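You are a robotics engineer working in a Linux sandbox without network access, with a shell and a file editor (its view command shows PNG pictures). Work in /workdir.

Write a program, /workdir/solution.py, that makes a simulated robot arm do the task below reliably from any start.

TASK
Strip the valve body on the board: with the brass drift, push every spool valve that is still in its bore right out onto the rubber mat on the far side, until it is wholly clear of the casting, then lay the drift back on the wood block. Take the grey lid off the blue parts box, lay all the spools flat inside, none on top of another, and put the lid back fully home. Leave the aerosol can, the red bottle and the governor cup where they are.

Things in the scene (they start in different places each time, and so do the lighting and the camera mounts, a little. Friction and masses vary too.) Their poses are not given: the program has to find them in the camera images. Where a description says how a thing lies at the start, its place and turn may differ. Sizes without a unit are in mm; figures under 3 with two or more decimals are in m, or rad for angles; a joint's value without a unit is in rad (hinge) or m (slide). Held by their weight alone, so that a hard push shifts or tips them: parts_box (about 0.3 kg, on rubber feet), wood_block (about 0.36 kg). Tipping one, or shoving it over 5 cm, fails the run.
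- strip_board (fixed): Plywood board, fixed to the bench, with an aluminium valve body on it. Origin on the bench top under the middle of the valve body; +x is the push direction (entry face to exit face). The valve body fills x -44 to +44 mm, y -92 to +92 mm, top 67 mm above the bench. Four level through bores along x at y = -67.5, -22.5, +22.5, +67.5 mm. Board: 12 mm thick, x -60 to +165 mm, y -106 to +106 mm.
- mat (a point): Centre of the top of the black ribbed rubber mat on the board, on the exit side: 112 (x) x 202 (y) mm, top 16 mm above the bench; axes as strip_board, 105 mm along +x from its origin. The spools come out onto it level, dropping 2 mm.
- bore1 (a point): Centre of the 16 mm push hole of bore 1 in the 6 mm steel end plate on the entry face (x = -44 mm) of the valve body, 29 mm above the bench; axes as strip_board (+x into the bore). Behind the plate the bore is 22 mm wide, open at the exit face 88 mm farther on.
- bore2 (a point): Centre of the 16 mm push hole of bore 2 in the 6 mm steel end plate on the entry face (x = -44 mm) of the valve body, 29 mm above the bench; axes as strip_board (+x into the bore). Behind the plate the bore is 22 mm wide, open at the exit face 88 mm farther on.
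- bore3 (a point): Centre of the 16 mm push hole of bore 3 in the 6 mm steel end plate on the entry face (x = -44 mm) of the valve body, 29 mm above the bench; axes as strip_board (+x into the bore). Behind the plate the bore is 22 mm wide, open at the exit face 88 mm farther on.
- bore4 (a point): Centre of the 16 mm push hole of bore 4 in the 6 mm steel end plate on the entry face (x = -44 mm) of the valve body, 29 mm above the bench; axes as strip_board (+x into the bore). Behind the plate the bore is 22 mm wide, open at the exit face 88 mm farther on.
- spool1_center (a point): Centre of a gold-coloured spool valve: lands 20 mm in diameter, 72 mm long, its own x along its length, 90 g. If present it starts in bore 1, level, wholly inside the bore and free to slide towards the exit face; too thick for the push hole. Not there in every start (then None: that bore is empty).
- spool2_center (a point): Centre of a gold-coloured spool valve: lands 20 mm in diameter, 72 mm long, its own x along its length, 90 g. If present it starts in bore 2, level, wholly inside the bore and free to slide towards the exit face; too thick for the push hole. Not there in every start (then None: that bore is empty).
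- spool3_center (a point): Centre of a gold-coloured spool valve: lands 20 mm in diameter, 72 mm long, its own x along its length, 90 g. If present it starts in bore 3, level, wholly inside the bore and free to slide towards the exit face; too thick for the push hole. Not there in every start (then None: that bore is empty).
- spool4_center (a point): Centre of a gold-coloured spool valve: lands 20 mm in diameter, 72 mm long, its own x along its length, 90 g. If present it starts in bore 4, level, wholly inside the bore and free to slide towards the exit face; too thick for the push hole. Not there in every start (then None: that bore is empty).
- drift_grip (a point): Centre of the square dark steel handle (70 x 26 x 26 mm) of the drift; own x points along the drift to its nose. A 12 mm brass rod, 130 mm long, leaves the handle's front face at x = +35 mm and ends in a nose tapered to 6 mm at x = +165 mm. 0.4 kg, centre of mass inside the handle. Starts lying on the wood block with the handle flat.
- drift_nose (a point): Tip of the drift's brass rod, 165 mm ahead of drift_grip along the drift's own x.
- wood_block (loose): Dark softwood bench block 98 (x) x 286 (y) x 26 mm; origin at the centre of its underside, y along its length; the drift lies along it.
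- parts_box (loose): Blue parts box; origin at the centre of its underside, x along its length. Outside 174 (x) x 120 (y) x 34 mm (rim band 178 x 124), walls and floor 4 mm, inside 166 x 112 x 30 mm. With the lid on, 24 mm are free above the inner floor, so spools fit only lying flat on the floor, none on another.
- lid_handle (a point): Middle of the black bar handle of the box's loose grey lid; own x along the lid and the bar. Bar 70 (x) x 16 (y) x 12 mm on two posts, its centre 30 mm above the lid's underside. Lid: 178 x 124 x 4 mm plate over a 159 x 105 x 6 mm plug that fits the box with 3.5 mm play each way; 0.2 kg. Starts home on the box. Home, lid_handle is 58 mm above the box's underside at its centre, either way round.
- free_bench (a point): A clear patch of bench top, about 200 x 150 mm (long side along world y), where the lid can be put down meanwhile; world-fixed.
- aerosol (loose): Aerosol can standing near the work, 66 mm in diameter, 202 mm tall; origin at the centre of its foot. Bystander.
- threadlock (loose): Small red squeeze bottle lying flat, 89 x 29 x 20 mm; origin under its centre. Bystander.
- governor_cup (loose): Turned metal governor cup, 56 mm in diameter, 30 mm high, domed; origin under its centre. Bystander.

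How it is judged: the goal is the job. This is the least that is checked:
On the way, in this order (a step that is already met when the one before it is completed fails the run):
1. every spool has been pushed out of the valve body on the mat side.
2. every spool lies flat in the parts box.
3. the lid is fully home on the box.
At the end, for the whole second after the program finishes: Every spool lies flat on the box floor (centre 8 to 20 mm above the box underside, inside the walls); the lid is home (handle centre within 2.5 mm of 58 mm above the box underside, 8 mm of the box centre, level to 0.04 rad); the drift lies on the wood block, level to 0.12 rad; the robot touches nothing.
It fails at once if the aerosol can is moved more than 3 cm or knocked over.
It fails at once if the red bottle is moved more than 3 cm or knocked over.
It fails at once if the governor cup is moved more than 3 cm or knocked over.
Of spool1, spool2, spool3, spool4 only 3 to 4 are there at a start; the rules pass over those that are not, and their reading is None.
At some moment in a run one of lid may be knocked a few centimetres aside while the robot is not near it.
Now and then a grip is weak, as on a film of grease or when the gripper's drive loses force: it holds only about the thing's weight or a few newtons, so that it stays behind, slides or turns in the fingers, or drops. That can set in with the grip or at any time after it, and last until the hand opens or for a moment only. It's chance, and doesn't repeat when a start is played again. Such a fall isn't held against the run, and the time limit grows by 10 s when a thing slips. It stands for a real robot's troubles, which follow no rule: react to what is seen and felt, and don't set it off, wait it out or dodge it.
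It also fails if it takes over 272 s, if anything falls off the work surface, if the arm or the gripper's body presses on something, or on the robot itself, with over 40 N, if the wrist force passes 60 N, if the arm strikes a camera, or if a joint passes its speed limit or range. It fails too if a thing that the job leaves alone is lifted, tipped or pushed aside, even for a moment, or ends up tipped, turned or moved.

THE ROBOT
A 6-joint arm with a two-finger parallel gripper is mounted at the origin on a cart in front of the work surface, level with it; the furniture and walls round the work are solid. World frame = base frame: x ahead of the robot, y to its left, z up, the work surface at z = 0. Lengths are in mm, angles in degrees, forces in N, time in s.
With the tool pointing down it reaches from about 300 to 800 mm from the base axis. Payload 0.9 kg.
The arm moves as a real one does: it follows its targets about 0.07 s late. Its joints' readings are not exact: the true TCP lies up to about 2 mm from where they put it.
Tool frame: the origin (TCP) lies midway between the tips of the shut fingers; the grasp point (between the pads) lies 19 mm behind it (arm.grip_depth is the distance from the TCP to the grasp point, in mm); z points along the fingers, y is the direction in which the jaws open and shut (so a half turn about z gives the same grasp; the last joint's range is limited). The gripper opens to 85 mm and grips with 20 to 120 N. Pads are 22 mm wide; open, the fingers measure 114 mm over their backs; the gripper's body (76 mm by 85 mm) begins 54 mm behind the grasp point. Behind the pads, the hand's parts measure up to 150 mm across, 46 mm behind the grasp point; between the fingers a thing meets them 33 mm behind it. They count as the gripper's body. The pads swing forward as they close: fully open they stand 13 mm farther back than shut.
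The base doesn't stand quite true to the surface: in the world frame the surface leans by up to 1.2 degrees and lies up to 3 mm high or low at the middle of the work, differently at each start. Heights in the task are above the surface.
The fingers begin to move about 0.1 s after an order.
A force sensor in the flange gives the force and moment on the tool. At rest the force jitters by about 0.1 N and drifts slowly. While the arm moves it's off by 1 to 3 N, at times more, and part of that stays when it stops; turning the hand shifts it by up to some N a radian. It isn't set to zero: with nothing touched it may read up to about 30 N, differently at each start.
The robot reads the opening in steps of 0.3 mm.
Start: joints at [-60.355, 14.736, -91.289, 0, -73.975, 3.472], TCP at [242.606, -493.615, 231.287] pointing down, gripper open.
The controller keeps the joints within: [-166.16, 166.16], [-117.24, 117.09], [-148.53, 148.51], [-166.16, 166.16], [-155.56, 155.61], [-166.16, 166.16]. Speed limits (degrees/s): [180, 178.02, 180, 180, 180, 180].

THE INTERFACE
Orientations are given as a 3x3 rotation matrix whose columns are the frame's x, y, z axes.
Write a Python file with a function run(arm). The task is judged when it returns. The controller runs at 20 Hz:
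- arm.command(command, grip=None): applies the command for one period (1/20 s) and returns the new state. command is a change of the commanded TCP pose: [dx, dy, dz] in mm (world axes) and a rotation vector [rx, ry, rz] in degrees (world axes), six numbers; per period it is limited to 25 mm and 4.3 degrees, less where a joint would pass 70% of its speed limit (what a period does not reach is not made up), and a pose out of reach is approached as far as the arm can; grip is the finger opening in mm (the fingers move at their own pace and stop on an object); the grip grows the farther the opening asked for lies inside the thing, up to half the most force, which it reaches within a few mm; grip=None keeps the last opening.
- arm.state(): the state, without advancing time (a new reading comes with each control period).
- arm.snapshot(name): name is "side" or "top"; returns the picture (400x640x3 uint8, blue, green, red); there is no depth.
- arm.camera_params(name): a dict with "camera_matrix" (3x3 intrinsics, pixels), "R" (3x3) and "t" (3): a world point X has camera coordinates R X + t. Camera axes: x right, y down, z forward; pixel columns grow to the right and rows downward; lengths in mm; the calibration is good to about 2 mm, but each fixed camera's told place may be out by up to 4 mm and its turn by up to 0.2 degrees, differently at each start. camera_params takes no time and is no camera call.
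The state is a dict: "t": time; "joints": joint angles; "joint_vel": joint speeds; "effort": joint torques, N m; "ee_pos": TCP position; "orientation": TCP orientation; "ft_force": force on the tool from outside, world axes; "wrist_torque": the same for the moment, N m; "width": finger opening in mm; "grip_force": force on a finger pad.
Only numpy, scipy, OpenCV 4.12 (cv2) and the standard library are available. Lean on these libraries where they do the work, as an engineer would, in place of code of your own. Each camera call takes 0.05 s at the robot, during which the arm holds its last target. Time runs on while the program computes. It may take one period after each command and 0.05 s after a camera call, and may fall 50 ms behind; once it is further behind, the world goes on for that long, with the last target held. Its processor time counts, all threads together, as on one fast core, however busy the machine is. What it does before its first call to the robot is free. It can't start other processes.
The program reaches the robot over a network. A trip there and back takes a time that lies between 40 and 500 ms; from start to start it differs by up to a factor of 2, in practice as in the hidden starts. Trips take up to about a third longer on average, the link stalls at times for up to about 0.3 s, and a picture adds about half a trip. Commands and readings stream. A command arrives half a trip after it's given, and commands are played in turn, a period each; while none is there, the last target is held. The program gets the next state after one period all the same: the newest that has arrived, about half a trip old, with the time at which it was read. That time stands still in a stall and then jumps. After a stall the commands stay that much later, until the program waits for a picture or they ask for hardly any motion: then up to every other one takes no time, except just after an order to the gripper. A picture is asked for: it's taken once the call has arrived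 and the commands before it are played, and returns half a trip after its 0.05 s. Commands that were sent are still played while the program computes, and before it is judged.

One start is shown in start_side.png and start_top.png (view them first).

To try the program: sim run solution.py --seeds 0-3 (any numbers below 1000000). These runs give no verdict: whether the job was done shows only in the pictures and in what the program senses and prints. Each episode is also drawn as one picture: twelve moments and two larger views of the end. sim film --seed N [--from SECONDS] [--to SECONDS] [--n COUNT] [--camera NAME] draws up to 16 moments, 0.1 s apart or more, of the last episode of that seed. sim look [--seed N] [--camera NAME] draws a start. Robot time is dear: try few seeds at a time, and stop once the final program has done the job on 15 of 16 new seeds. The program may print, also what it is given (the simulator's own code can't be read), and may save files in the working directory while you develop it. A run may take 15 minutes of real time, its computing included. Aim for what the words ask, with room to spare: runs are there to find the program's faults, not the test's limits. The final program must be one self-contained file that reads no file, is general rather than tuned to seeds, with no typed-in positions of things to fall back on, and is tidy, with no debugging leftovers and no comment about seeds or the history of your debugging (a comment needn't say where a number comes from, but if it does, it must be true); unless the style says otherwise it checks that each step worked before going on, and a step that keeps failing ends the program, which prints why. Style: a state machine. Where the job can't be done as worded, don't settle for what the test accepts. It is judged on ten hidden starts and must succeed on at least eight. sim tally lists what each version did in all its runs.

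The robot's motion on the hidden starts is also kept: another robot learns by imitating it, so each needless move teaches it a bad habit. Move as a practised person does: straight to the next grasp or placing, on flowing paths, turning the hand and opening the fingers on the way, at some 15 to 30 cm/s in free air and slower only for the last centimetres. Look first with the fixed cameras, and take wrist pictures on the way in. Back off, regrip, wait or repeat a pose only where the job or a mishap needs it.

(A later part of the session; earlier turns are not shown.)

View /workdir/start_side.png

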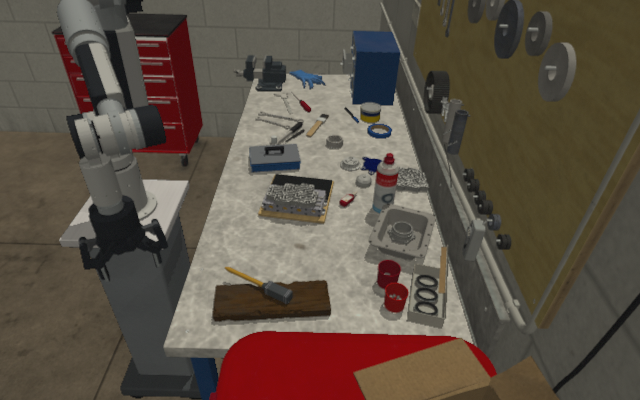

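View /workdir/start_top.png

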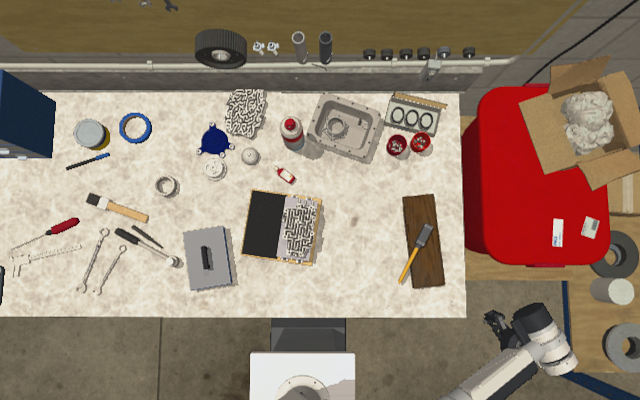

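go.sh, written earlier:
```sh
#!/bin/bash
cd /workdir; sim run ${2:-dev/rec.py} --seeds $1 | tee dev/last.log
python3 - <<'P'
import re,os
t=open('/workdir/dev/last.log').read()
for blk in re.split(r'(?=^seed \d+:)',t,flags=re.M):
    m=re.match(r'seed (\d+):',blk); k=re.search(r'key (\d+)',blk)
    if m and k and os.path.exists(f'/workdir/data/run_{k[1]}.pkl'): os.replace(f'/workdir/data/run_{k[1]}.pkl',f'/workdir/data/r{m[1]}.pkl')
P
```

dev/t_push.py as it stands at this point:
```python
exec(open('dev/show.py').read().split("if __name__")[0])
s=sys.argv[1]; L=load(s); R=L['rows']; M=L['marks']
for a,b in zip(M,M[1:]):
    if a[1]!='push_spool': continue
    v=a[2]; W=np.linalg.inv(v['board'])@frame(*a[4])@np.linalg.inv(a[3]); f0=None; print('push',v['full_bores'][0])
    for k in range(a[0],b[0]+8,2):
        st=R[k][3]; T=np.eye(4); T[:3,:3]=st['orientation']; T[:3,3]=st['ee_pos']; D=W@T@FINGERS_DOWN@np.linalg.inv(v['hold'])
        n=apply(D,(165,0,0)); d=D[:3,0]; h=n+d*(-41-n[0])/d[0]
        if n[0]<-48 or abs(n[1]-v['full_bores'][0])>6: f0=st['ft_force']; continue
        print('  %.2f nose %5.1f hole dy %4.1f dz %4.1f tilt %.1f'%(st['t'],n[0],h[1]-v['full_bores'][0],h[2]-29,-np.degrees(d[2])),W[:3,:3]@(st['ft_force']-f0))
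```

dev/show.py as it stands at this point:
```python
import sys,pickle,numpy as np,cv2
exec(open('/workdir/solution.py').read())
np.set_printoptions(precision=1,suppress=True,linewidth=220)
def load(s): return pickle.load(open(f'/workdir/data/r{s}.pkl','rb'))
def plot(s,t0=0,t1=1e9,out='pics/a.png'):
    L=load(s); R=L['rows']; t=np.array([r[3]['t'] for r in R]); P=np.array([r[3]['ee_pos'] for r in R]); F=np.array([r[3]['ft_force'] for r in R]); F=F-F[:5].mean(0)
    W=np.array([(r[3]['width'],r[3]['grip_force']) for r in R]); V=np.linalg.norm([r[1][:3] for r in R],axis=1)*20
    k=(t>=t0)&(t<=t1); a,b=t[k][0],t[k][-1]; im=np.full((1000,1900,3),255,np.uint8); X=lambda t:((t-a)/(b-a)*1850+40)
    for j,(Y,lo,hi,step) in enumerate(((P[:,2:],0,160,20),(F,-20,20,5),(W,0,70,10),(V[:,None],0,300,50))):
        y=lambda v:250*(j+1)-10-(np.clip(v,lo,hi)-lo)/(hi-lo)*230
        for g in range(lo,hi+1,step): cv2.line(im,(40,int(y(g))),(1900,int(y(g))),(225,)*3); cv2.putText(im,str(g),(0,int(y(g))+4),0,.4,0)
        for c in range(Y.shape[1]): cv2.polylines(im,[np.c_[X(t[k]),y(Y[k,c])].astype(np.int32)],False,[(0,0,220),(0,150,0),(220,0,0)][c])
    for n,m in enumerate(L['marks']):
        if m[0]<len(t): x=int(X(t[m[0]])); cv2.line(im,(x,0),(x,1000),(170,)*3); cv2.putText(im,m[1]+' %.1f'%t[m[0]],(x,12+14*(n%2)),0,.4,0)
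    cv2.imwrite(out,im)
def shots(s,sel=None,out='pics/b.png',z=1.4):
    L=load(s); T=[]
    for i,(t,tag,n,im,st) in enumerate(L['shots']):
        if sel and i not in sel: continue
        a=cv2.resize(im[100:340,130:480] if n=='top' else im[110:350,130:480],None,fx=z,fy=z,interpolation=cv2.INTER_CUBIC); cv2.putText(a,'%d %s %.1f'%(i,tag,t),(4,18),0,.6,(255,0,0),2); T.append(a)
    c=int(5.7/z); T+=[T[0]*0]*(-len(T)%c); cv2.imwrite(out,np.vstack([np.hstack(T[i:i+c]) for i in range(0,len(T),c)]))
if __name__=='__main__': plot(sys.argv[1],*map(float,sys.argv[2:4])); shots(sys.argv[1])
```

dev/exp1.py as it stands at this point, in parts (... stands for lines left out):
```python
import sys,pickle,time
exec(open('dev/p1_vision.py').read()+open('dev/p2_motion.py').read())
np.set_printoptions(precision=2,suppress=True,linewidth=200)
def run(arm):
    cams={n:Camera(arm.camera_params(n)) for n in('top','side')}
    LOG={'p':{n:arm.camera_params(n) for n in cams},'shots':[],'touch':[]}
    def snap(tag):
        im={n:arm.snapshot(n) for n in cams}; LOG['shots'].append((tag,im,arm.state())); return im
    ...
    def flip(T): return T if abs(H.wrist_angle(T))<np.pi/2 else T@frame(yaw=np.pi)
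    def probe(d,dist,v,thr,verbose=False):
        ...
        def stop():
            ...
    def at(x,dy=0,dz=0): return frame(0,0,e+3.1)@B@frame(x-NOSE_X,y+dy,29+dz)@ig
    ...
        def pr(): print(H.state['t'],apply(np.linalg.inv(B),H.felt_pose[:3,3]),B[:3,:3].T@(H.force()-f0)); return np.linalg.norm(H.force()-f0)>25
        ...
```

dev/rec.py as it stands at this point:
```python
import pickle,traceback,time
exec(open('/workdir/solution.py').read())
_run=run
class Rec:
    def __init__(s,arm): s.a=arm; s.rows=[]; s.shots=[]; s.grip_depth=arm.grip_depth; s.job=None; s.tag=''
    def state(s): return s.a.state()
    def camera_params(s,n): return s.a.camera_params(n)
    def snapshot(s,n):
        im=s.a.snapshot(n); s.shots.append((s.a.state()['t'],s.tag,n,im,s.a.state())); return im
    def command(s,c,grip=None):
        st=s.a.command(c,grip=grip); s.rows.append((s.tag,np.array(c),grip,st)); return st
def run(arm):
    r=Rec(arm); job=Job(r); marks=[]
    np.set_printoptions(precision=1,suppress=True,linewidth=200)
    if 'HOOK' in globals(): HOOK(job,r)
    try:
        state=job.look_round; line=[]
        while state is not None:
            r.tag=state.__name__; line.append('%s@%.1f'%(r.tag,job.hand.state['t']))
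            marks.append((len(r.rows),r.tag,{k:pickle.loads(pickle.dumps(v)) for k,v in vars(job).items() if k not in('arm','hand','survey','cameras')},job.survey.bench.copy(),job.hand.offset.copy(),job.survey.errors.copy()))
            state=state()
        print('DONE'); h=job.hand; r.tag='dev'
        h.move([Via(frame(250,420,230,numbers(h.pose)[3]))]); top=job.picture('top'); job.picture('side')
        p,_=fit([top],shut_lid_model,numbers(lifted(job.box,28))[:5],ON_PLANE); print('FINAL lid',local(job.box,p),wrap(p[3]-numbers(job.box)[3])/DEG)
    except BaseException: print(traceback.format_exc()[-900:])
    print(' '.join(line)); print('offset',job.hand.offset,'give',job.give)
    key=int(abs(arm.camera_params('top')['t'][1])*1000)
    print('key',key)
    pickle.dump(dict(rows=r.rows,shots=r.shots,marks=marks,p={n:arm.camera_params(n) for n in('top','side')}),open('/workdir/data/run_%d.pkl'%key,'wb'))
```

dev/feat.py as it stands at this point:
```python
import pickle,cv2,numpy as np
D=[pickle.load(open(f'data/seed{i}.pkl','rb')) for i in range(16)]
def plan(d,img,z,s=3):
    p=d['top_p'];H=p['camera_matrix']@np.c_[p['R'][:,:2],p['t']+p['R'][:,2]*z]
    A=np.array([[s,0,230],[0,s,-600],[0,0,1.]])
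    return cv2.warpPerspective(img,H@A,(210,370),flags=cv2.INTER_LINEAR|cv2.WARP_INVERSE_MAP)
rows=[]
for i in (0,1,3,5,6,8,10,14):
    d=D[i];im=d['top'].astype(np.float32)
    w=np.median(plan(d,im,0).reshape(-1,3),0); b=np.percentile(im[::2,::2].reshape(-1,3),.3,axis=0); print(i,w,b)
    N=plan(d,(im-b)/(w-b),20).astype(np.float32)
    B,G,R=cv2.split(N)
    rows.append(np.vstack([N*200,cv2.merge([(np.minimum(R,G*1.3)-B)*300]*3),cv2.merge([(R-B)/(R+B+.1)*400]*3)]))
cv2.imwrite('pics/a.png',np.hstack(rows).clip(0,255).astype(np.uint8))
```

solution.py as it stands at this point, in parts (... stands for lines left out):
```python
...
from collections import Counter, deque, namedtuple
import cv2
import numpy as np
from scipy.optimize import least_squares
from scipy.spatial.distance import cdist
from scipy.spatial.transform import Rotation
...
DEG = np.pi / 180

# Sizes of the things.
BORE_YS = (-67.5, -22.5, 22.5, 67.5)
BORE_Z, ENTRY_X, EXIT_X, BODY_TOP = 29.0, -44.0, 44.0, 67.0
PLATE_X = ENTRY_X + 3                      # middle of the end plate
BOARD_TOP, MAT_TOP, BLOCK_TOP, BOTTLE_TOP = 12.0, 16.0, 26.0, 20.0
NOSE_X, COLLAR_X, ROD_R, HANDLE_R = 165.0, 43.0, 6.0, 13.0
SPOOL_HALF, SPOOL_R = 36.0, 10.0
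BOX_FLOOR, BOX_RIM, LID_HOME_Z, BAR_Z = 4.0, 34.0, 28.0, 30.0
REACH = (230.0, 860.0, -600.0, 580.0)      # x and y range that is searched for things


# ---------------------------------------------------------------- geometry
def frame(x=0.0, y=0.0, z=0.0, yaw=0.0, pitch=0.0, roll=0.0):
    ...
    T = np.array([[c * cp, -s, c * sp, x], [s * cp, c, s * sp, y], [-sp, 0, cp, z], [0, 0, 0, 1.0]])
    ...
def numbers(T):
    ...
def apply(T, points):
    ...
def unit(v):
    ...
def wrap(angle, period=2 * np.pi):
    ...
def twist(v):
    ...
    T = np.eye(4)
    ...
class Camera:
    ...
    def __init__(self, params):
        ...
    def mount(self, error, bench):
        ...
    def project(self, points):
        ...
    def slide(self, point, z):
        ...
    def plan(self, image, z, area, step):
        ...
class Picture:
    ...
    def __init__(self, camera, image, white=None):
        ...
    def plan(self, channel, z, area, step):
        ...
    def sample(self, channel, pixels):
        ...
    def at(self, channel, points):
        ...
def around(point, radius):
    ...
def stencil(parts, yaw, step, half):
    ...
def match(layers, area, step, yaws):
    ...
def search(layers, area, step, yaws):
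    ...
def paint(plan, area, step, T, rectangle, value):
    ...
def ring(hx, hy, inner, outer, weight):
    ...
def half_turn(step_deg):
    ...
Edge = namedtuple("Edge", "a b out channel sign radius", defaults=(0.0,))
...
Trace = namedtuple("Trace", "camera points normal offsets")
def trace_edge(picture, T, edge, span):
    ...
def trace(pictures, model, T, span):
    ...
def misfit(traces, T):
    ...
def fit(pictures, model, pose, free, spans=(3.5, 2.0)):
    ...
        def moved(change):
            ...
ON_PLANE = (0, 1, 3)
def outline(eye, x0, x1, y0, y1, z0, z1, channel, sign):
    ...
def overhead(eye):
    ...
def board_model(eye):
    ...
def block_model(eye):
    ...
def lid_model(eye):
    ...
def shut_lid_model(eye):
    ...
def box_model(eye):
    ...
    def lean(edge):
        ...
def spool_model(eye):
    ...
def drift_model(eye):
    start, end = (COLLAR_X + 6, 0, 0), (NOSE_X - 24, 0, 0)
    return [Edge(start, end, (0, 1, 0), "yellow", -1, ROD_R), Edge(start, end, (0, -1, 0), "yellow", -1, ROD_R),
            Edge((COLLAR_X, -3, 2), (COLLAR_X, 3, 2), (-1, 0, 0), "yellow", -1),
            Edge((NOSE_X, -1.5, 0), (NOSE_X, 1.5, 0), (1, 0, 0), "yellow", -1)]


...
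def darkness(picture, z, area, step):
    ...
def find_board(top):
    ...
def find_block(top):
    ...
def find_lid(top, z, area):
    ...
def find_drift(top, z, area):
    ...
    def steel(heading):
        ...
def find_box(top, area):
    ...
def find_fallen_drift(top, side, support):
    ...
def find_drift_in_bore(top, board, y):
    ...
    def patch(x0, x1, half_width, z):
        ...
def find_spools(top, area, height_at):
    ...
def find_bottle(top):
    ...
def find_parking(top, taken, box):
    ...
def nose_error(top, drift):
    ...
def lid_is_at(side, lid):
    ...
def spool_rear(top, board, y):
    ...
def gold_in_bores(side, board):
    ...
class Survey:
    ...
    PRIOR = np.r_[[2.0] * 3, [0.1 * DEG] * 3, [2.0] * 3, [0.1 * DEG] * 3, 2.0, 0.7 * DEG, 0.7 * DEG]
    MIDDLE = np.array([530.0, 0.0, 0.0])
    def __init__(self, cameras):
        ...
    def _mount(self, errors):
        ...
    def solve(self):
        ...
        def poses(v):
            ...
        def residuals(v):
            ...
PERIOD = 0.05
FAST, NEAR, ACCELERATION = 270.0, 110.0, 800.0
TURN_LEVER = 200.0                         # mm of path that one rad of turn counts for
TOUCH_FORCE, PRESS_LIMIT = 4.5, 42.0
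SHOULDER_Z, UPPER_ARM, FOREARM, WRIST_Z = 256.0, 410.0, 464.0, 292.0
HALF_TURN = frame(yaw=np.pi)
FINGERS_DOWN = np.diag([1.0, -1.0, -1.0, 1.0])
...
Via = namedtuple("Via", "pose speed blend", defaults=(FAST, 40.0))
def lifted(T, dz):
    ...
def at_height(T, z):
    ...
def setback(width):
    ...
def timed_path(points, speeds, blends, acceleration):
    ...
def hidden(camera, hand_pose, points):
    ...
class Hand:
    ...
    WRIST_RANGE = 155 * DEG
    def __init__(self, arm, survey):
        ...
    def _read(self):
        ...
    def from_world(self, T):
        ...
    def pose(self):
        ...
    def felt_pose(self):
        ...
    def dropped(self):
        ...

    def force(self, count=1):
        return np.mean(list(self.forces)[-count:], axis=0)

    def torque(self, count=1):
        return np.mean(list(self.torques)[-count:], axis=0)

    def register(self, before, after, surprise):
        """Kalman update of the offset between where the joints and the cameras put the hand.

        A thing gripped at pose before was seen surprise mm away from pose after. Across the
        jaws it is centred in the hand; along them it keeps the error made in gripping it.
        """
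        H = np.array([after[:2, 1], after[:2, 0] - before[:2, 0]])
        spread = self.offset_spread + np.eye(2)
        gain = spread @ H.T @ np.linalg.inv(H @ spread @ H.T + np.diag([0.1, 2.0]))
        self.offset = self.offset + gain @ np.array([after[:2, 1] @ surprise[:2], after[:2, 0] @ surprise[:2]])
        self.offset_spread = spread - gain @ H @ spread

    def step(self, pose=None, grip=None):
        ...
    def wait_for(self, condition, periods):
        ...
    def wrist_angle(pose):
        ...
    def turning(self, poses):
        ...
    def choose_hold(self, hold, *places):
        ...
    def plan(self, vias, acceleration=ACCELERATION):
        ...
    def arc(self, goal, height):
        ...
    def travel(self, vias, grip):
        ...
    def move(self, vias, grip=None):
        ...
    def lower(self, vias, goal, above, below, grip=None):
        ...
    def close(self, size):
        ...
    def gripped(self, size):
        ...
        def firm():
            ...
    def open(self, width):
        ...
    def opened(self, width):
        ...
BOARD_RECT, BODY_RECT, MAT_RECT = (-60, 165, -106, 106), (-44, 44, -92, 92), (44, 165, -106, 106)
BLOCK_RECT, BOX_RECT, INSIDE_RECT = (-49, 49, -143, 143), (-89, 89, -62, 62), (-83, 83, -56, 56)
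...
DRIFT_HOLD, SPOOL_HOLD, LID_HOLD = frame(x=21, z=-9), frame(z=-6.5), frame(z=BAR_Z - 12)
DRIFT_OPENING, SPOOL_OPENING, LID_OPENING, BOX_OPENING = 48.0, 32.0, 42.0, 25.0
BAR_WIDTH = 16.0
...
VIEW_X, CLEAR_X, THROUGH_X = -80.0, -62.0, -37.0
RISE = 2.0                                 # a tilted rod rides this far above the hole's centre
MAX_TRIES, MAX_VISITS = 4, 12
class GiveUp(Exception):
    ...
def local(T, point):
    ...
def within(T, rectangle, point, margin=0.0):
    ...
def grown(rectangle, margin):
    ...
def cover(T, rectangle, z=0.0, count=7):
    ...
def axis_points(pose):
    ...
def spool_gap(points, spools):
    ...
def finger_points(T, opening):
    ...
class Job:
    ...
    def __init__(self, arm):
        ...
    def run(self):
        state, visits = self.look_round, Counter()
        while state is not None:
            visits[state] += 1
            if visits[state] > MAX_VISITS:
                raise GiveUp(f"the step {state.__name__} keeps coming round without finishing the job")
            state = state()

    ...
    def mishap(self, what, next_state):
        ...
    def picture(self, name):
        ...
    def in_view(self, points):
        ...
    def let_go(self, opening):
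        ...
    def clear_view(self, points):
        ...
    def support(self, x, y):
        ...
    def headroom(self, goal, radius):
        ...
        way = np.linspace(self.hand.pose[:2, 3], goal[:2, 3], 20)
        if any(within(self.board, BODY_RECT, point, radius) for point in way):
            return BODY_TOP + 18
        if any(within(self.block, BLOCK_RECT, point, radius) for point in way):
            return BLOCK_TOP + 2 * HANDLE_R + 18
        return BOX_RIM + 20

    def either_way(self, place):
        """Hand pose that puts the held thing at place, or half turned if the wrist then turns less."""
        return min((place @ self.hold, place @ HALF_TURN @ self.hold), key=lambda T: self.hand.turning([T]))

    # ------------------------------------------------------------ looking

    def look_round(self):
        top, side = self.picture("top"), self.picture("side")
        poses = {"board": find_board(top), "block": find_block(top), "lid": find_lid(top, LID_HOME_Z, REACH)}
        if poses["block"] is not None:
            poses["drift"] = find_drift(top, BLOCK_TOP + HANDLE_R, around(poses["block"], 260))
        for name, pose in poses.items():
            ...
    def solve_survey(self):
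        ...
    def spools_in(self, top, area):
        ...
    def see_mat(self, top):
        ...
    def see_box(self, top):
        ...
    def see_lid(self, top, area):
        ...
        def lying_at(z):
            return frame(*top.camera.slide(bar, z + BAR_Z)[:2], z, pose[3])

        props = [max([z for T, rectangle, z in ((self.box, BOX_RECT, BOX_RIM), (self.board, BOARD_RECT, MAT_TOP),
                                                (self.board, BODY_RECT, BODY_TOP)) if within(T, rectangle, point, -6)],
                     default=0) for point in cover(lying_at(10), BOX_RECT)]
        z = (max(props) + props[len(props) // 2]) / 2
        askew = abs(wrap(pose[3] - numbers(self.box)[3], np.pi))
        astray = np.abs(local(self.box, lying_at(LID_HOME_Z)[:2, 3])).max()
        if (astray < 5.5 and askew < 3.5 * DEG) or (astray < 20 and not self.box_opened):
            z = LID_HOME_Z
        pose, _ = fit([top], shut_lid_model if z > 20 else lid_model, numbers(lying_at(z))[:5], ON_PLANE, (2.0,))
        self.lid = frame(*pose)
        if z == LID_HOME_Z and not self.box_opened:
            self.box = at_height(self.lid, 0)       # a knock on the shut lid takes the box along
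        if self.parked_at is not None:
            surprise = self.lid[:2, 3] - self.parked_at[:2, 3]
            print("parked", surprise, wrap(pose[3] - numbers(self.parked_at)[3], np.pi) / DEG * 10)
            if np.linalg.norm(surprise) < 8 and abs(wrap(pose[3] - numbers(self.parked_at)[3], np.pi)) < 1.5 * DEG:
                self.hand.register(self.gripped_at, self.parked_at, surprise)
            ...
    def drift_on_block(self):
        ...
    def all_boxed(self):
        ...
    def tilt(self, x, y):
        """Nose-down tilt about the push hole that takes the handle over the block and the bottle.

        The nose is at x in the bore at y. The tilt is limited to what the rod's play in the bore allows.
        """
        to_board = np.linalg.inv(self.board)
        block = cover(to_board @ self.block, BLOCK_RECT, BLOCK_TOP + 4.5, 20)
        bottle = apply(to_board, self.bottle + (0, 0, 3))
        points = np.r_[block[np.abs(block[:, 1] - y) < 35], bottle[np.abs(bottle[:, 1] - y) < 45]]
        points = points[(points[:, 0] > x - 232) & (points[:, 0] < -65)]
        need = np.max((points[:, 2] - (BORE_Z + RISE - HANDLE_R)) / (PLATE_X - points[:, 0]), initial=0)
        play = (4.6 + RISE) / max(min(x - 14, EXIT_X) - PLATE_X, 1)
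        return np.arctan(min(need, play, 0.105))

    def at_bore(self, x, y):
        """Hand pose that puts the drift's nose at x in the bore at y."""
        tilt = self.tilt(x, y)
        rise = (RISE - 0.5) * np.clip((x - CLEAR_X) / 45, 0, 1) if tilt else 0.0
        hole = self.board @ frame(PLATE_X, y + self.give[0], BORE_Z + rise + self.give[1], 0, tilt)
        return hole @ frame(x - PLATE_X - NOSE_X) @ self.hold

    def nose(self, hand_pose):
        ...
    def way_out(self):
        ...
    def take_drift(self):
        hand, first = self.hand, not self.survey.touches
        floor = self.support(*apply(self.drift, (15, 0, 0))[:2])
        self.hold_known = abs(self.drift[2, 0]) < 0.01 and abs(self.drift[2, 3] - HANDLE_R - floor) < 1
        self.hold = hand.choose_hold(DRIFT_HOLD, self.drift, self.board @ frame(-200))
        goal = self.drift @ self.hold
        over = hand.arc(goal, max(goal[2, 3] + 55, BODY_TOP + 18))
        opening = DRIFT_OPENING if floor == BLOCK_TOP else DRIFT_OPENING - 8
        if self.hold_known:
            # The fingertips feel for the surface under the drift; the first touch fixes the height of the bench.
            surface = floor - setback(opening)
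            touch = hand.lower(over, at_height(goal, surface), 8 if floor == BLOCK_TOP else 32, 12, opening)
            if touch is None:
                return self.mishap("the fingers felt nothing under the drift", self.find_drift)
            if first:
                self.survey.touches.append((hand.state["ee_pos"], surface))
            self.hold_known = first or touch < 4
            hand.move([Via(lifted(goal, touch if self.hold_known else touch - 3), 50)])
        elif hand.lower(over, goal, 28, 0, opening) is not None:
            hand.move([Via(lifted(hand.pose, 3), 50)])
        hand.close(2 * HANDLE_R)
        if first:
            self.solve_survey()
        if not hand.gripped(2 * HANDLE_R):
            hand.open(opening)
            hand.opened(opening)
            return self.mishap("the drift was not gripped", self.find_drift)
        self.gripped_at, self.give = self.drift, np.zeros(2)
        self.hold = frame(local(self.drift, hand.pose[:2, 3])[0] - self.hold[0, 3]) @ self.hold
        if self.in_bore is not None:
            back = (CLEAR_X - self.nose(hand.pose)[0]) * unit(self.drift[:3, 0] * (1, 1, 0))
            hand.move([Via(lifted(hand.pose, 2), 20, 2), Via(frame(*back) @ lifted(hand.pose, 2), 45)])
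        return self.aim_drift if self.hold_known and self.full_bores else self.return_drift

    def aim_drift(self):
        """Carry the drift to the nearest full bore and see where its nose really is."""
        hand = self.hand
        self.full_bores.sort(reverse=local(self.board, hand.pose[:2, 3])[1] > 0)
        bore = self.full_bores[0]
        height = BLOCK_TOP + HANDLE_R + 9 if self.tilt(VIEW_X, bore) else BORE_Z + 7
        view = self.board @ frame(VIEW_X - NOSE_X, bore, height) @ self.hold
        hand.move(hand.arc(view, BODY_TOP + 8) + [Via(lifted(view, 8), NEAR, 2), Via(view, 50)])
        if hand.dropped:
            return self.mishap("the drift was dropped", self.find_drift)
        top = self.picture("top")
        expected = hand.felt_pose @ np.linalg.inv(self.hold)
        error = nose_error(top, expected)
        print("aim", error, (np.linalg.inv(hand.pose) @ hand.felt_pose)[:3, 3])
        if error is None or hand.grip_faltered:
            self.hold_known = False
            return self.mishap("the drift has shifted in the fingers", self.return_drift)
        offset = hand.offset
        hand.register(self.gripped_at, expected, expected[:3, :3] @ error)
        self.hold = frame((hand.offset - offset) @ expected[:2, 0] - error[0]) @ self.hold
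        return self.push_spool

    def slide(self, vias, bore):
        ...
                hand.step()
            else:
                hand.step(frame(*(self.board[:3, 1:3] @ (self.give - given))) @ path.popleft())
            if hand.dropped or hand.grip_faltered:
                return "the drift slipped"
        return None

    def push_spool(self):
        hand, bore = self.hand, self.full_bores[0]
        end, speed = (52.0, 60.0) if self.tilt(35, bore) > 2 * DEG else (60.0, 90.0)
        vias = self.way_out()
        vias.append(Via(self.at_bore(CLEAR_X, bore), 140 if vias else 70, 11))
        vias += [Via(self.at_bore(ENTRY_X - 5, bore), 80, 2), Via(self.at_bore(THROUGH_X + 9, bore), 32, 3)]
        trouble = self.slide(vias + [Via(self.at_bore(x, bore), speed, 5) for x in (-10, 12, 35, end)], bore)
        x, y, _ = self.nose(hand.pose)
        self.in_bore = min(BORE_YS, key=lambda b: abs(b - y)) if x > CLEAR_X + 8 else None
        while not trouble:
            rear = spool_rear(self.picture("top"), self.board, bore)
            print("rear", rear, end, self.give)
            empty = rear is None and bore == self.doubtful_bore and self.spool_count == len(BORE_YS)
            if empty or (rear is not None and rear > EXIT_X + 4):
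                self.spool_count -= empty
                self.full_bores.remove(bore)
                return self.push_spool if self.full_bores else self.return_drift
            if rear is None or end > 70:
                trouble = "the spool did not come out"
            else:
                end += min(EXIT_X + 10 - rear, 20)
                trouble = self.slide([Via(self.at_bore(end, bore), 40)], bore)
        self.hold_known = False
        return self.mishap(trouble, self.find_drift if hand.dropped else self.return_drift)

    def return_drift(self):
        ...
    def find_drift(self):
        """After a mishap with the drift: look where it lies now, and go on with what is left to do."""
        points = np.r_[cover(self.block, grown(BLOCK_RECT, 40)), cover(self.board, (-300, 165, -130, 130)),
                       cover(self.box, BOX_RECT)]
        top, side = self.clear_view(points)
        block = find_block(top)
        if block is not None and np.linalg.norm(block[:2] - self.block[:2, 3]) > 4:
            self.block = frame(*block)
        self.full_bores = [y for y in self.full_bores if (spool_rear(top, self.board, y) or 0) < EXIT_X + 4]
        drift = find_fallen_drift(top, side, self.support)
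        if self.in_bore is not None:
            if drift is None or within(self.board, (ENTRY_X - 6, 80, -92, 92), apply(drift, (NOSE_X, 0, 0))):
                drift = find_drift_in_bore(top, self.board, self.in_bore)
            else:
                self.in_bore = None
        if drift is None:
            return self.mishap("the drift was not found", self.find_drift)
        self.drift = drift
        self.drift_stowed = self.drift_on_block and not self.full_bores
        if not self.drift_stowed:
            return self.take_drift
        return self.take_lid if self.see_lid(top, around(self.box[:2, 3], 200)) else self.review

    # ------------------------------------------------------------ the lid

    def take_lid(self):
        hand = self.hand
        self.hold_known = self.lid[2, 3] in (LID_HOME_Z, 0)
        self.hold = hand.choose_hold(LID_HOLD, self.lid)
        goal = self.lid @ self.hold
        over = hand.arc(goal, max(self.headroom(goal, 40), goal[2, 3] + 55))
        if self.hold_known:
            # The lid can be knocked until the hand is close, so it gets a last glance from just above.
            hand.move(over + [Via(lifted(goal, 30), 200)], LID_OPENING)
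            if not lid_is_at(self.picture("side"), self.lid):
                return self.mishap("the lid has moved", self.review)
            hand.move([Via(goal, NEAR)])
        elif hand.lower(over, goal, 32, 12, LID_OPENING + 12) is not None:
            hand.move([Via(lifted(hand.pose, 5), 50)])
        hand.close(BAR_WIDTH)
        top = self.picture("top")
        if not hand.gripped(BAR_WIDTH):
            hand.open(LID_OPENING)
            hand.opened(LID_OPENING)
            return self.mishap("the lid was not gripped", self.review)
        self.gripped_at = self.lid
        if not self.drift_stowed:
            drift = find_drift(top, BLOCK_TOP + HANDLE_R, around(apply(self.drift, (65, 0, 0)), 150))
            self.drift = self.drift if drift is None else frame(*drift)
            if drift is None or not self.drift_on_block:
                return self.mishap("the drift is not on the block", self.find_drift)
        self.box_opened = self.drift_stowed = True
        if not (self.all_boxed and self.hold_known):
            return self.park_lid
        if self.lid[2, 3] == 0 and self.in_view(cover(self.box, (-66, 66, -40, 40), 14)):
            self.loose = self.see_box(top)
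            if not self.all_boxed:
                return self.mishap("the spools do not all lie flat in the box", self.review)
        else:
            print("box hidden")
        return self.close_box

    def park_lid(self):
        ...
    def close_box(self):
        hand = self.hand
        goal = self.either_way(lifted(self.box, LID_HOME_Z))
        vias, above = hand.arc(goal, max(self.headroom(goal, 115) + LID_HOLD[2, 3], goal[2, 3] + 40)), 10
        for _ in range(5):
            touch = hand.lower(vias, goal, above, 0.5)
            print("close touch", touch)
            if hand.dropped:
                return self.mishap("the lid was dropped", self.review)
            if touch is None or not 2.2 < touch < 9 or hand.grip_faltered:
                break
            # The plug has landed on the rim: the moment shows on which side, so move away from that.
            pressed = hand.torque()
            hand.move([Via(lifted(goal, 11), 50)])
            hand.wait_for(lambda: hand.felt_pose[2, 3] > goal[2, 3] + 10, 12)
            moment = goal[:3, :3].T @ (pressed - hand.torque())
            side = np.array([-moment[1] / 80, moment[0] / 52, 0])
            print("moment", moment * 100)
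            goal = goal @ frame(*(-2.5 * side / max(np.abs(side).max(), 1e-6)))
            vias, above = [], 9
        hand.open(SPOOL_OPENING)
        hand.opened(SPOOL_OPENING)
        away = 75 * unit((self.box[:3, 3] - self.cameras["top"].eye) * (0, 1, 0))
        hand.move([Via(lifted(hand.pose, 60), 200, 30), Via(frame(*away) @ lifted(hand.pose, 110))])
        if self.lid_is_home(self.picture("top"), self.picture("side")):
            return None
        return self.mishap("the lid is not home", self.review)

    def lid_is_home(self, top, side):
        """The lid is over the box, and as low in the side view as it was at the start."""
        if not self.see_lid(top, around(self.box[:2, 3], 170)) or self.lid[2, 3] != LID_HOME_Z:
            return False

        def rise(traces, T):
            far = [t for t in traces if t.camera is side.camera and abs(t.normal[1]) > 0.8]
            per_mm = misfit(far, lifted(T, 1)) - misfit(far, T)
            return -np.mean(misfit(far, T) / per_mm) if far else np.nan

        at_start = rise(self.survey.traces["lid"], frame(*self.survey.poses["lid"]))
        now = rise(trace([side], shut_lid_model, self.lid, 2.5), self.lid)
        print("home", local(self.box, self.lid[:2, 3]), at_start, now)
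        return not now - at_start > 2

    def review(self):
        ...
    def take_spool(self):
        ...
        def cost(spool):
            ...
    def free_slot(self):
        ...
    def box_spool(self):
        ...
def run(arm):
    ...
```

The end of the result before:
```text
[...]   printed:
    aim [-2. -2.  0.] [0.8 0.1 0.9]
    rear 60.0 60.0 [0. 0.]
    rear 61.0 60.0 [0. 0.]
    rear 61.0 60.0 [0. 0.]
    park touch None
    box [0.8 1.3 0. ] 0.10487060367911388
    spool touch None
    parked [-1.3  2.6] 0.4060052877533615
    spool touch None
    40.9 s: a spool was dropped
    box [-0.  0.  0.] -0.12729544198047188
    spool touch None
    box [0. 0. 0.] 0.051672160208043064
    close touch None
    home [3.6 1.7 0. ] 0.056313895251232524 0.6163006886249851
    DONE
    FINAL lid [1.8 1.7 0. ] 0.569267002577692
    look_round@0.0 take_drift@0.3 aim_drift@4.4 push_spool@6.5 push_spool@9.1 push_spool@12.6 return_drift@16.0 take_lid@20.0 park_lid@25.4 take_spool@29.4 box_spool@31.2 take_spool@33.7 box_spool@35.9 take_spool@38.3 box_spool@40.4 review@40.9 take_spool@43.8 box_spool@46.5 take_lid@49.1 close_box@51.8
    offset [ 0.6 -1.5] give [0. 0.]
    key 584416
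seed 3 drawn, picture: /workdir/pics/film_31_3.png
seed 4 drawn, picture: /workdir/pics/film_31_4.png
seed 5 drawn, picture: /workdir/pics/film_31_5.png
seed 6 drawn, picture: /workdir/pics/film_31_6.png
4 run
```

```bash
cd /workdir; cat > dev/t_nose.py <<'E'
exec(open('dev/show.py').read().split("if __name__")[0])
import glob
acc=0
for s in (2,3,4,5,6,7):
    L=load(s); m=L['marks'][2]; c=Camera(L['p']['top']); c.mount(m[5][:6]*Survey.PRIOR[:6],m[3]); w=m[2]['whites']['top']
    top=Picture(c,L['shots'][0][3],w); D=m[2]['drift']
    print(s,'start nose err',nose_error(top,D),'hold',m[2]['hold'][:3,3],'top-only',local(D,fit([top],drift_model,numbers(D)[:5],ON_PLANE)[0]))
    g=np.stack(np.meshgrid(np.arange(-50,185,.2),np.arange(-25,25,.2),[0]),-1)[:,:,0]
    acc=acc+cv2.remap(L['shots'][0][3].astype(np.float32),c.project(apply(D,g)).astype(np.float32),None,cv2.INTER_CUBIC)/6
    m=[m for m in L['marks'] if m[1]=='take_lid'][0]; rest=m[2]['drift']; im=[x for x in L['shots'] if x[1]=='take_lid' and x[2]=='top'][0][3]; top=Picture(c,im,w)
    p=fit([top],drift_model,numbers(rest)[:5],ON_PLANE)[0]; print('    laid: fit',local(rest,p),'nose',nose_error(top,rest),'dir',rest[:2,0],D[:2,0],'offset',m[4])
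for x in(-35,35,43,165): cv2.line(acc,((x+50)*5,0),((x+50)*5,70),(0,255,0))
cv2.imwrite('pics/a.png',acc.clip(0,255).astype(np.uint8))
E
python3 dev/t_nose.py
```

View /workdir/pics/a.png

```text
2 start nose err [ 0.5 -0.2  0. ] hold [21.  0. -9.] top-only [-0.1  0.3  0. ]
    laid: fit [-3.6  4.6  0. ] nose [ 5.5 -1.   0. ] dir [1.  0.1] [-1.  -0.3] offset [ 3.2 -0.4]
3 start nose err [1. 1. 0.] hold [21.1  0.  -9. ] top-only [-0.6  1.5  0. ]
    laid: fit [-3.6  3.7  0. ] nose [-0.5  1.2  0. ] dir [1. 0.] [-1.   0.2] offset [ 0.2 -4.3]
4 start nose err [2.5 1.  0. ] hold [21.6  0.  -9. ] top-only [-0.4  0.7  0. ]
    laid: fit [-1.3  3.5  0. ] nose [1.5 3.  0. ] dir [1.  0.1] [-1.   0.2] offset [-3.9 -3.9]
5 start nose err [2.  1.8 0. ] hold [21.3  0.  -9. ] top-only [-0.5  0.4  0. ]
    laid: fit [-4.8  4.6  0. ] nose [4.5 0.4 0. ] dir [1. 0.] [-1.   0.1] offset [-0.9 -3.6]
6 start nose err [0.5 0.8 0. ] hold [21.4  0.  -9. ] top-only [-0.6  1.   0. ]
    laid: fit [-5.  5.  0.] nose [-4.   0.2  0. ] dir [1. 0.] [-1.   0.2] offset [ 1.7 -3.7]
7 start nose err [1.5 0.2 0. ] hold [21.1  0.  -9. ] top-only [-0.2  0.7  0. ]
    laid: fit [-2.3  1.5  0. ] nose [1. 1. 0.] dir [1. 0.] [-1.  -0.2] offset [-1.9 -0.1]
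```

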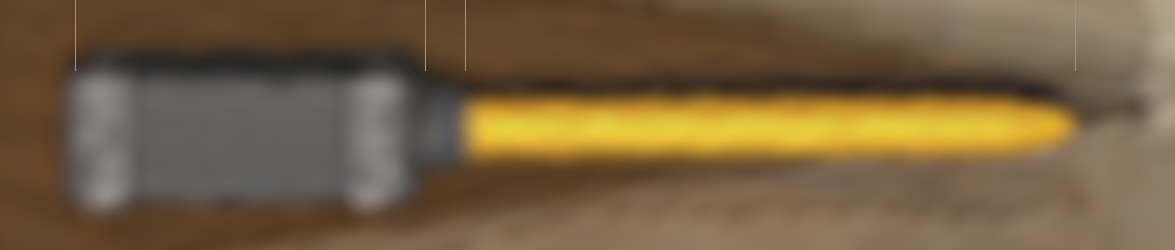

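```bash
cd /workdir; cat > dev/t_blk.py <<'E'
exec(open('dev/show.py').read().split("if __name__")[0])
for s in (1,2,3,4,5,6,7):
    L=load(s); m=L['marks'][2]; c=Camera(L['p']['top']); c.mount(m[5][:6]*Survey.PRIOR[:6],m[3]); w=m[2]['whites']['top']; B=m[2]['block']
    o=[fit([Picture(c,x[3],w)],block_model,numbers(B)[:5],ON_PLANE)[0][:2]-B[:2,3] for x in L['shots'] if x[2]=='top' and x[1] in('look_round','push_spool','park_lid')]
    R=L['rows']; k=m[0]; C=np.cumsum([r[1][:3] for r in R],0)+R[0][3]['ee_pos']
    print(s,o[0],o[-2],o[-1],'felt-cmd at grip',R[k-1][3]['ee_pos']-C[k-1],'errors',m[5], 'lean',numbers(m[3])[4:]/DEG*10)
E
python3 dev/t_blk.py
```

```text
1 [-0.2  1. ] [-0.2  1. ] [-0.2  0.9] felt-cmd at grip [-0.8  0.3 -0.8] errors [-0.1  0.5  1.5 -0.5 -0.9 -0.2  0.4  1.3  0.9 -0.8  0.9 -0.1  1.  -0.   1. ] lean [ 7.3 -0. ]
2 [-0.4  1.5] [0.1 1.8] [-0.4  2.1] felt-cmd at grip [-0.9  0.3 -1. ] errors [ 0.8 -0.1  0.7  0.3  0.7  0.6 -0.2  0.3  1.3  0.  -0.6 -0.4  0.4  1.3 -0.4] lean [-3.1  8.9]
3 [-0.2  0.4] [-0.1  0.4] [-0.1  0.4] felt-cmd at grip [-0.7  0.6 -1.2] errors [ 1.2 -0.  -0.2 -0.1  0.5 -0.5 -0.   0.7  2.1 -1.4  0.7  0.1 -1.2  0.6 -1.4] lean [-9.5  4. ]
4 [-0.6  0.5] [-0.9 -2.7] [-1.8 -5.2] felt-cmd at grip [-1.1  0.1 -0.7] errors [ 0.1  0.5  1.3 -0.4 -0.4  1.1  0.3  0.6  0.6 -0.4 -0.4 -0.8  2.4 -0.1  0.4] lean [ 2.8 -0.5]
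5 [-1.   0.6] [-0.9  0.7] [-0.9  0.7] felt-cmd at grip [-0.8  0.8 -1.8] errors [ 0.5 -0.1  0.9 -0.   0.   0.7 -0.2  0.2  0.9  0.1 -0.6 -0.5  0.8  1.6 -0.4] lean [-2.9 11.4]
6 [-0.2  0.8] [-0.2  0.8] [-0.2  0.8] felt-cmd at grip [-1.3  0.5 -1.7] errors [ 1.1  0.1 -0.5 -0.2  0.5 -0.8  0.1  0.   1.4  0.2  0.9  0.5  1.9  0.2  0.5] lean [3.8 1.3]
7 [-0.3  0.5] [-0.3  0.5] [-0.3  0.5] felt-cmd at grip [-0.8  0.7 -1.3] errors [ 0.7 -0.5  0.3  0.7  0.3 -0.3 -0.5  0.6  1.4 -0.4 -0.3  0.2  0.9  1.3 -0.8] lean [-5.4  9. ]
```

```bash
cd /workdir; python3 - <<'E'
def sub(s,a,b,new):
    i=s.index(a); j=s.index(b,i); return s[:i]+new+s[j:]
def rep(s,a,b):
    assert a in s,a
    return s.replace(a,b)
s=open('dev/p1_vision.py').read()
s=rep(s,"165.0, 43.0, 6.0, 13.0","165.0, 44.5, 6.0, 13.0")
s=rep(s,'''    start, end = (COLLAR_X + 6, 0, 0), (NOSE_X - 24, 0, 0)
''','''    start, end = (COLLAR_X + 6, 0, 0), (NOSE_X - 24, 0, 0)
    tip = NOSE_X + 1.5                     # the bright nose bleeds into the dark block
''').replace("Edge((NOSE_X, -1.5, 0), (NOSE_X, 1.5, 0)","Edge((tip, -1.5, 0), (tip, 1.5, 0)")
open('dev/p1_vision.py','w').write(s)
s=open('dev/p2_motion.py').read()
s=rep(s,"def register(self, before, after, surprise):","def register(self, before, after, surprise, noise):")
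s=rep(s,"jaws it is centred in the hand; along them it keeps the error made in gripping it.","jaws it is centred in the hand; along them it keeps the error made in gripping it.\n        noise gives the doubt in mm of those two parts.")
s=rep(s,"np.diag([0.1, 2.0])","np.diag(np.square(noise))")
open('dev/p2_motion.py','w').write(s)
s=open('dev/p3_job.py').read()
s=rep(s,'''    def either_way(''','''    def note_hold(self, thing):
        """Record how the hand, as the joints report it, has taken hold of the thing at this pose."""
        x, _, z = apply(np.linalg.inv(thing), self.hand.felt_pose[:3, 3])
        self.hold = frame(x, 0, z, numbers(self.hold)[3])
        self.gripped_at = thing

    def either_way(''')
s=sub(s,"        self.gripped_at, self.give = self.drift","        if self.in_bore is not None:\n            back","        self.note_hold(self.drift)\n        self.give = np.zeros(2)\n")
s=sub(s,"        offset = hand.offset\n","        return self.push_spool","""        hand.register(self.gripped_at, expected, expected[:3, :3] @ error, (0.3, 2.5))
        self.note_hold(frame(*apply(expected, error), numbers(expected)[3]))
""")
s=rep(s,"self.hand.register(self.gripped_at, self.parked_at, surprise)","self.hand.register(self.gripped_at, self.parked_at, surprise, (0.4, 0.8))")
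s=sub(s,"        self.gripped_at = self.lid\n","        self.box_opened = self.drift_stowed = True","""        if not self.drift_stowed:
            laid, drift = self.drift, find_drift(top, BLOCK_TOP + HANDLE_R, around(apply(self.drift, (65, 0, 0)), 150))
            self.drift = laid if drift is None else frame(*drift)
            if drift is None or not self.drift_on_block:
                return self.mishap("the drift is not on the block", self.find_drift)
            surprise = apply(self.drift, (100, 0, 0)) - apply(laid, (100, 0, 0))
            print("laid", surprise)
            if np.linalg.norm(surprise) < 9:
                hand.register(self.gripped_at, laid, surprise, (1.5, 3.0))
        self.note_hold(self.lid)
""")
s=rep(s,"BLOCK_TOP + 4.5, 20)","BLOCK_TOP + 7, 20)")
s=sub(s,"        points = points[(points[:, 0] > x - 232)","        play =","""        points = points[points[:, 0] < -65]
        need = (points[:, 2] - (BORE_Z + RISE - HANDLE_R)) / (PLATE_X - points[:, 0])
        need = np.max(need * np.clip((points[:, 0] - (x - 280)) / 65, 0, 1), initial=0)    # eased off once past
""")
s=rep(s,"min(need, play, 0.105)","min(need, play, 0.12)")
s=rep(s,"rise = (RISE - 0.5) * np.clip((x - CLEAR_X) / 45, 0, 1) if tilt else 0.0","rise = (RISE - 0.5) * np.clip((x - CLEAR_X) / 45, 0, 1) * min(tilt / 0.07, 1)")
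s=rep(s,"self.tilt(35, bore) > 2 * DEG","self.tilt(52, bore) > 3 * DEG")
s=rep(s,'''        hand.open(SPOOL_OPENING)
        hand.opened(SPOOL_OPENING)
''','''        felt_home = (touch is None or touch < 2.2) and not hand.grip_changed
        hand.open(SPOOL_OPENING)
        hand.opened(SPOOL_OPENING)
''')
s=rep(s,'self.picture("top"), self.picture("side")):\n            return None','self.picture("top"), None if felt_home else self.picture("side")):\n            return None')
s=rep(s,'''        """The lid is over the box, and as low in the side view as it was at the start."""
        if not self.see_lid(top, around(self.box[:2, 3], 170)) or self.lid[2, 3] != LID_HOME_Z:
            return False
''','''        """The lid is over the box and, if a side picture is given, as low in it as it was at the start."""
        over_box = self.see_lid(top, around(self.box[:2, 3], 170)) and self.lid[2, 3] == LID_HOME_Z
        if side is None or not over_box:
            return over_box
''')
open('dev/p3_job.py','w').write(s)
s=open('dev/rec.py').read()
s=rep(s,"        st=s.a.command(c,grip=grip);","""        if s.tag!=s.last or s.job.fresh: s.n=0; s.seen[s.tag]=s.seen.get(s.tag,0)+1; s.last=s.tag; s.job.fresh=False
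        s.n+=1
        if grip is not None: s.g=grip
        for tag,nth,at,dur,w in s.faults:
            if tag==s.tag and s.seen[tag]==nth and at<=s.n<=at+dur: grip=w if s.n<at+dur else s.g; s.pending=s.n<at+dur
        if s.pending and grip is None: grip=s.g; s.pending=False
        st=s.a.command(c,grip=grip);""")
s=rep(s,"s.job=None;","s.job=None; s.last=None; s.seen={}; s.pending=False; s.faults=eval(open('/workdir/dev/faults.txt').read()).get(int(abs(arm.camera_params('top')['t'][1])*1000),[]);")
s=rep(s,"marks=[]","marks=[]; r.job=job")
s=rep(s,"            state=state()","            job.fresh=True; state=state()\n            if len(marks)>60: break")
open('dev/rec.py','w').write(s)
import pickle
key=lambda i:int(abs(pickle.load(open(f'data/seed{i}.pkl','rb'))['top_p']['t'][1])*1000)
F={key(8):[('push_spool',2,55,4,40)],key(9):[('aim_drift',1,28,4,40),('close_box',1,25,4,30)],key(10):[('push_spool',1,24,4,40),('box_spool',2,22,3,30)],key(11):[('return_drift',1,32,4,40),('box_spool',1,14,3,30),('park_lid',1,20,4,30)]}
open('dev/faults.txt','w').write(repr(F))
E
cat dev/p1_vision.py dev/p2_motion.py dev/p3_job.py > solution.py; dev/go.sh 8-11
```

```text
seed 8: ran (79.64 s, 2.52 s of it while the program computed)
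  peaks (forces smoothed over 0.04 s; joint_speed as a share of its limit): {'wrist_N': 29.34, 'joint_speed': 0.34}
  printed:
    aim [1.  2.2 0. ] [ 0.8 -0.7  0.6]
    rear 60.0 60.0 [0. 0.]
    12.9 s: the drift slipped
    13.4 s: the drift was not found
    aim [ 0.  -0.2  0. ] [ 0.7 -0.7  0.8]
    rear 58.0 60.0 [0. 0.]
    rear 50.0 52.0 [ 0.  -1.3]
    laid [-0.3 -2.   0. ]
    park touch None
    box [1.5 3.2 0. ] -0.65165857239827
    spool touch None
    parked [-0.1 -1.2] -7.300446373752463
    spool touch None
    spool touch None
    box [-0. -0.  0.] 0.0475438909516096
    close touch 2.749312068881828
    home [-0.3  0.6  0. ] -0.5982628073704578 0.22038325777561496
    DONE
    FINAL lid [-0.4  0.3  0. ] -0.08572206264186384
    look_round@0.0 take_drift@0.3 aim_drift@4.8 push_spool@7.5 push_spool@9.9 find_drift@12.9 find_drift@13.4 take_drift@16.4 return_drift@22.8 find_drift@27.8 take_drift@29.9 aim_drift@33.1 push_spool@35.6 push_spool@38.1 return_drift@42.4 take_lid@46.5 park_lid@50.8 take_spool@54.2 box_spool@57.0 take_spool@59.5 box_spool@61.6 take_spool@63.9 box_spool@65.8 take_lid@68.1 close_box@71.3
    offset [-2.1 -3. ] give [ 0.  -1.3]
    key 600325
seed 9: ran (99.44 s, 3.77 s of it while the program computed)
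  peaks (forces smoothed over 0.04 s; joint_speed as a share of its limit): {'wrist_N': 22.44, 'joint_speed': 0.29}
  printed:
    5.4 s: the drift was dropped
    7.4 s: the drift was not gripped
    aim [0. 1. 0.] [-0.8  0.1  0.8]
    rear 61.0 60.0 [0. 0.]
    rear 61.0 60.0 [0. 0.]
    rear 60.0 60.0 [0. 0.]
    rear 61.0 60.0 [0. 0.]
    laid [-1.4  3.9  0. ]
    park touch None
    box [ 0.1 -1.9  0. ] -2.576668792400083
    spool touch None
    parked [-31.5 -36.8] 0.5293626606103562
    spool touch None
    55.6 s: a spool was dropped
    box [-0.  0.  0.] -0.03867029645362988
    spool touch None
    spool touch None
    box [-0.  0.  0.] -0.15994362255978237
    close touch None
    73.2 s: the lid was dropped
    75.3 s: the lid was not gripped
    park touch None
    box [ 0. -0.  0.] 0.09506738326437524
    box [ 0. -0.  0.] -0.1048821835105348
    close touch None
    DONE
    FINAL lid [-2.8  1.8  0. ] 0.18350693827763523
    look_round@0.0 take_drift@0.3 aim_drift@3.8 find_drift@5.4 take_drift@5.8 find_drift@7.4 take_drift@9.2 aim_drift@14.7 push_spool@16.2 push_spool@18.7 push_spool@22.2 push_spool@25.6 return_drift@29.0 take_lid@33.3 park_lid@38.7 take_spool@43.6 box_spool@46.8 take_spool@49.1 box_spool@51.1 take_spool@53.4 box_spool@55.3 review@55.6 take_spool@58.2 box_spool@60.7 take_spool@63.1 box_spool@65.1 take_lid@67.5 close_box@71.6 review@73.2 take_lid@73.5 review@75.3 take_lid@76.9 park_lid@80.4 review@86.5 take_lid@88.5 close_box@91.3
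    offset [-1.1  2.7] give [0. 0.]
    key 596164
seed 10: stopped at 79.09 s: the force at the wrist passed 60 N (79.09 s, 2.62 s of it while the program computed)
  peaks (forces smoothed over 0.04 s; joint_speed as a share of its limit): {'wrist_N': 60.37, 'joint_speed': 0.45}
  printed:
    aim [ 2.5 -1.5  0. ] [0.4 0.2 1. ]
    8.5 s: the drift slipped
    8.6 s: the drift was dropped
    10.7 s: the drift was not gripped
    aim [-0.5  1.   0. ] [0.7 0.3 1.2]
    rear 61.0 60.0 [0. 0.]
    rear 60.0 60.0 [0. 0.]
    rear 60.0 60.0 [0. 0.]
    rear 61.0 60.0 [0. 0.]
    laid [0.6 4.2 0. ]
    park touch 12.390254139342517
    box [-3.3 -0.9  0. ] 0.03797376566250865
    spool touch None
    63.1 s: a spool was dropped
    box [-0.  0.  0.] -0.0567920936289992
    spool touch None
    spool touch 7.579908613702473
    Traceback (most recent call last):
      File "/workdir/dev/rec.py", line 27, in run
        job.fresh=True; state=state()
                              ~~~~~^^
      File "<string>", line 1426, in box_spool
      File "<string>", line 794, in lower
      File "<string>", line 709, in step
      File "/workdir/dev/rec.py", line 17, in command
        st=s.a.command(c,grip=grip); s.rows.append((s.tag,np.array(c),grip,st)); return st
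    Over: ended
    
    look_round@0.0 take_drift@0.3 aim_drift@4.6 push_spool@7.1 return_drift@8.5 find_drift@8.6 take_drift@9.0 find_drift@10.7 take_drift@13.3 return_drift@19.0 find_drift@23.4 take_drift@25.8 aim_drift@29.7 push_spool@32.0 push_spool@34.7 push_spool@38.2 push_spool@41.7 return_drift@45.2 take_lid@48.9 park_lid@52.9 take_spool@55.8 box_spool@58.3 take_spool@60.6 box_spool@62.7 review@63.1 take_spool@65.8 box_spool@68.6 take_spool@70.8 box_spool@72.9 take_spool@75.0 box_spool@77.2
    offset [0.6 3. ] give [0. 0.]
seed 11: ran (74.64 s, 3.32 s of it while the program computed)
  peaks (forces smoothed over 0.04 s; joint_speed as a share of its limit): {'wrist_N': 26.02, 'joint_speed': 0.44}
  printed:
    aim [-2.   3.8  0. ] [0.9 0.2 0.9]
    rear 60.0 60.0 [0. 0.]
    rear 60.0 60.0 [0. 0.]
    rear 61.0 60.0 [0. 0.]
    18.2 s: the drift was dropped
    18.6 s: the drift was not found
    laid [0.  0.9 0. ]
    35.0 s: the lid was dropped
    35.4 s: the lid was not found
    box [ 1.3 -2.5  0. ] 0.25274331371929437
    41.7 s: a spool was dropped
    box [ 0.2 -0.3  0. ] -1.3673760622516198
    43.5 s: a spool was not gripped
    box [-0.2  0.3  0. ] 1.0952809107524395
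    spool touch None
    spool touch None
    spool touch None
    box hidden
    close touch None
    DONE
    FINAL lid [-3.  -1.6  0. ] 0.5282130501755403
    look_round@0.0 take_drift@0.3 aim_drift@4.7 push_spool@6.8 push_spool@9.4 push_spool@12.9 return_drift@16.4 find_drift@18.2 find_drift@18.6 take_drift@21.2 return_drift@26.4 take_lid@28.8 park_lid@33.8 review@35.0 review@35.4 take_spool@37.6 box_spool@40.8 review@41.7 take_spool@42.2 review@43.5 take_spool@46.1 box_spool@49.1 take_spool@51.5 box_spool@53.9 take_spool@56.8 box_spool@60.9 take_lid@65.4 close_box@68.0
    offset [-3.4  2.3] give [0. 0.]
    key 606470
seed 8 drawn, picture: /workdir/pics/film_35_8.png
seed 9 drawn, picture: /workdir/pics/film_35_9.png
seed 10 drawn, picture: /workdir/pics/film_35_10.png
seed 11 drawn, picture: /workdir/pics/film_35_11.png
4 run
```

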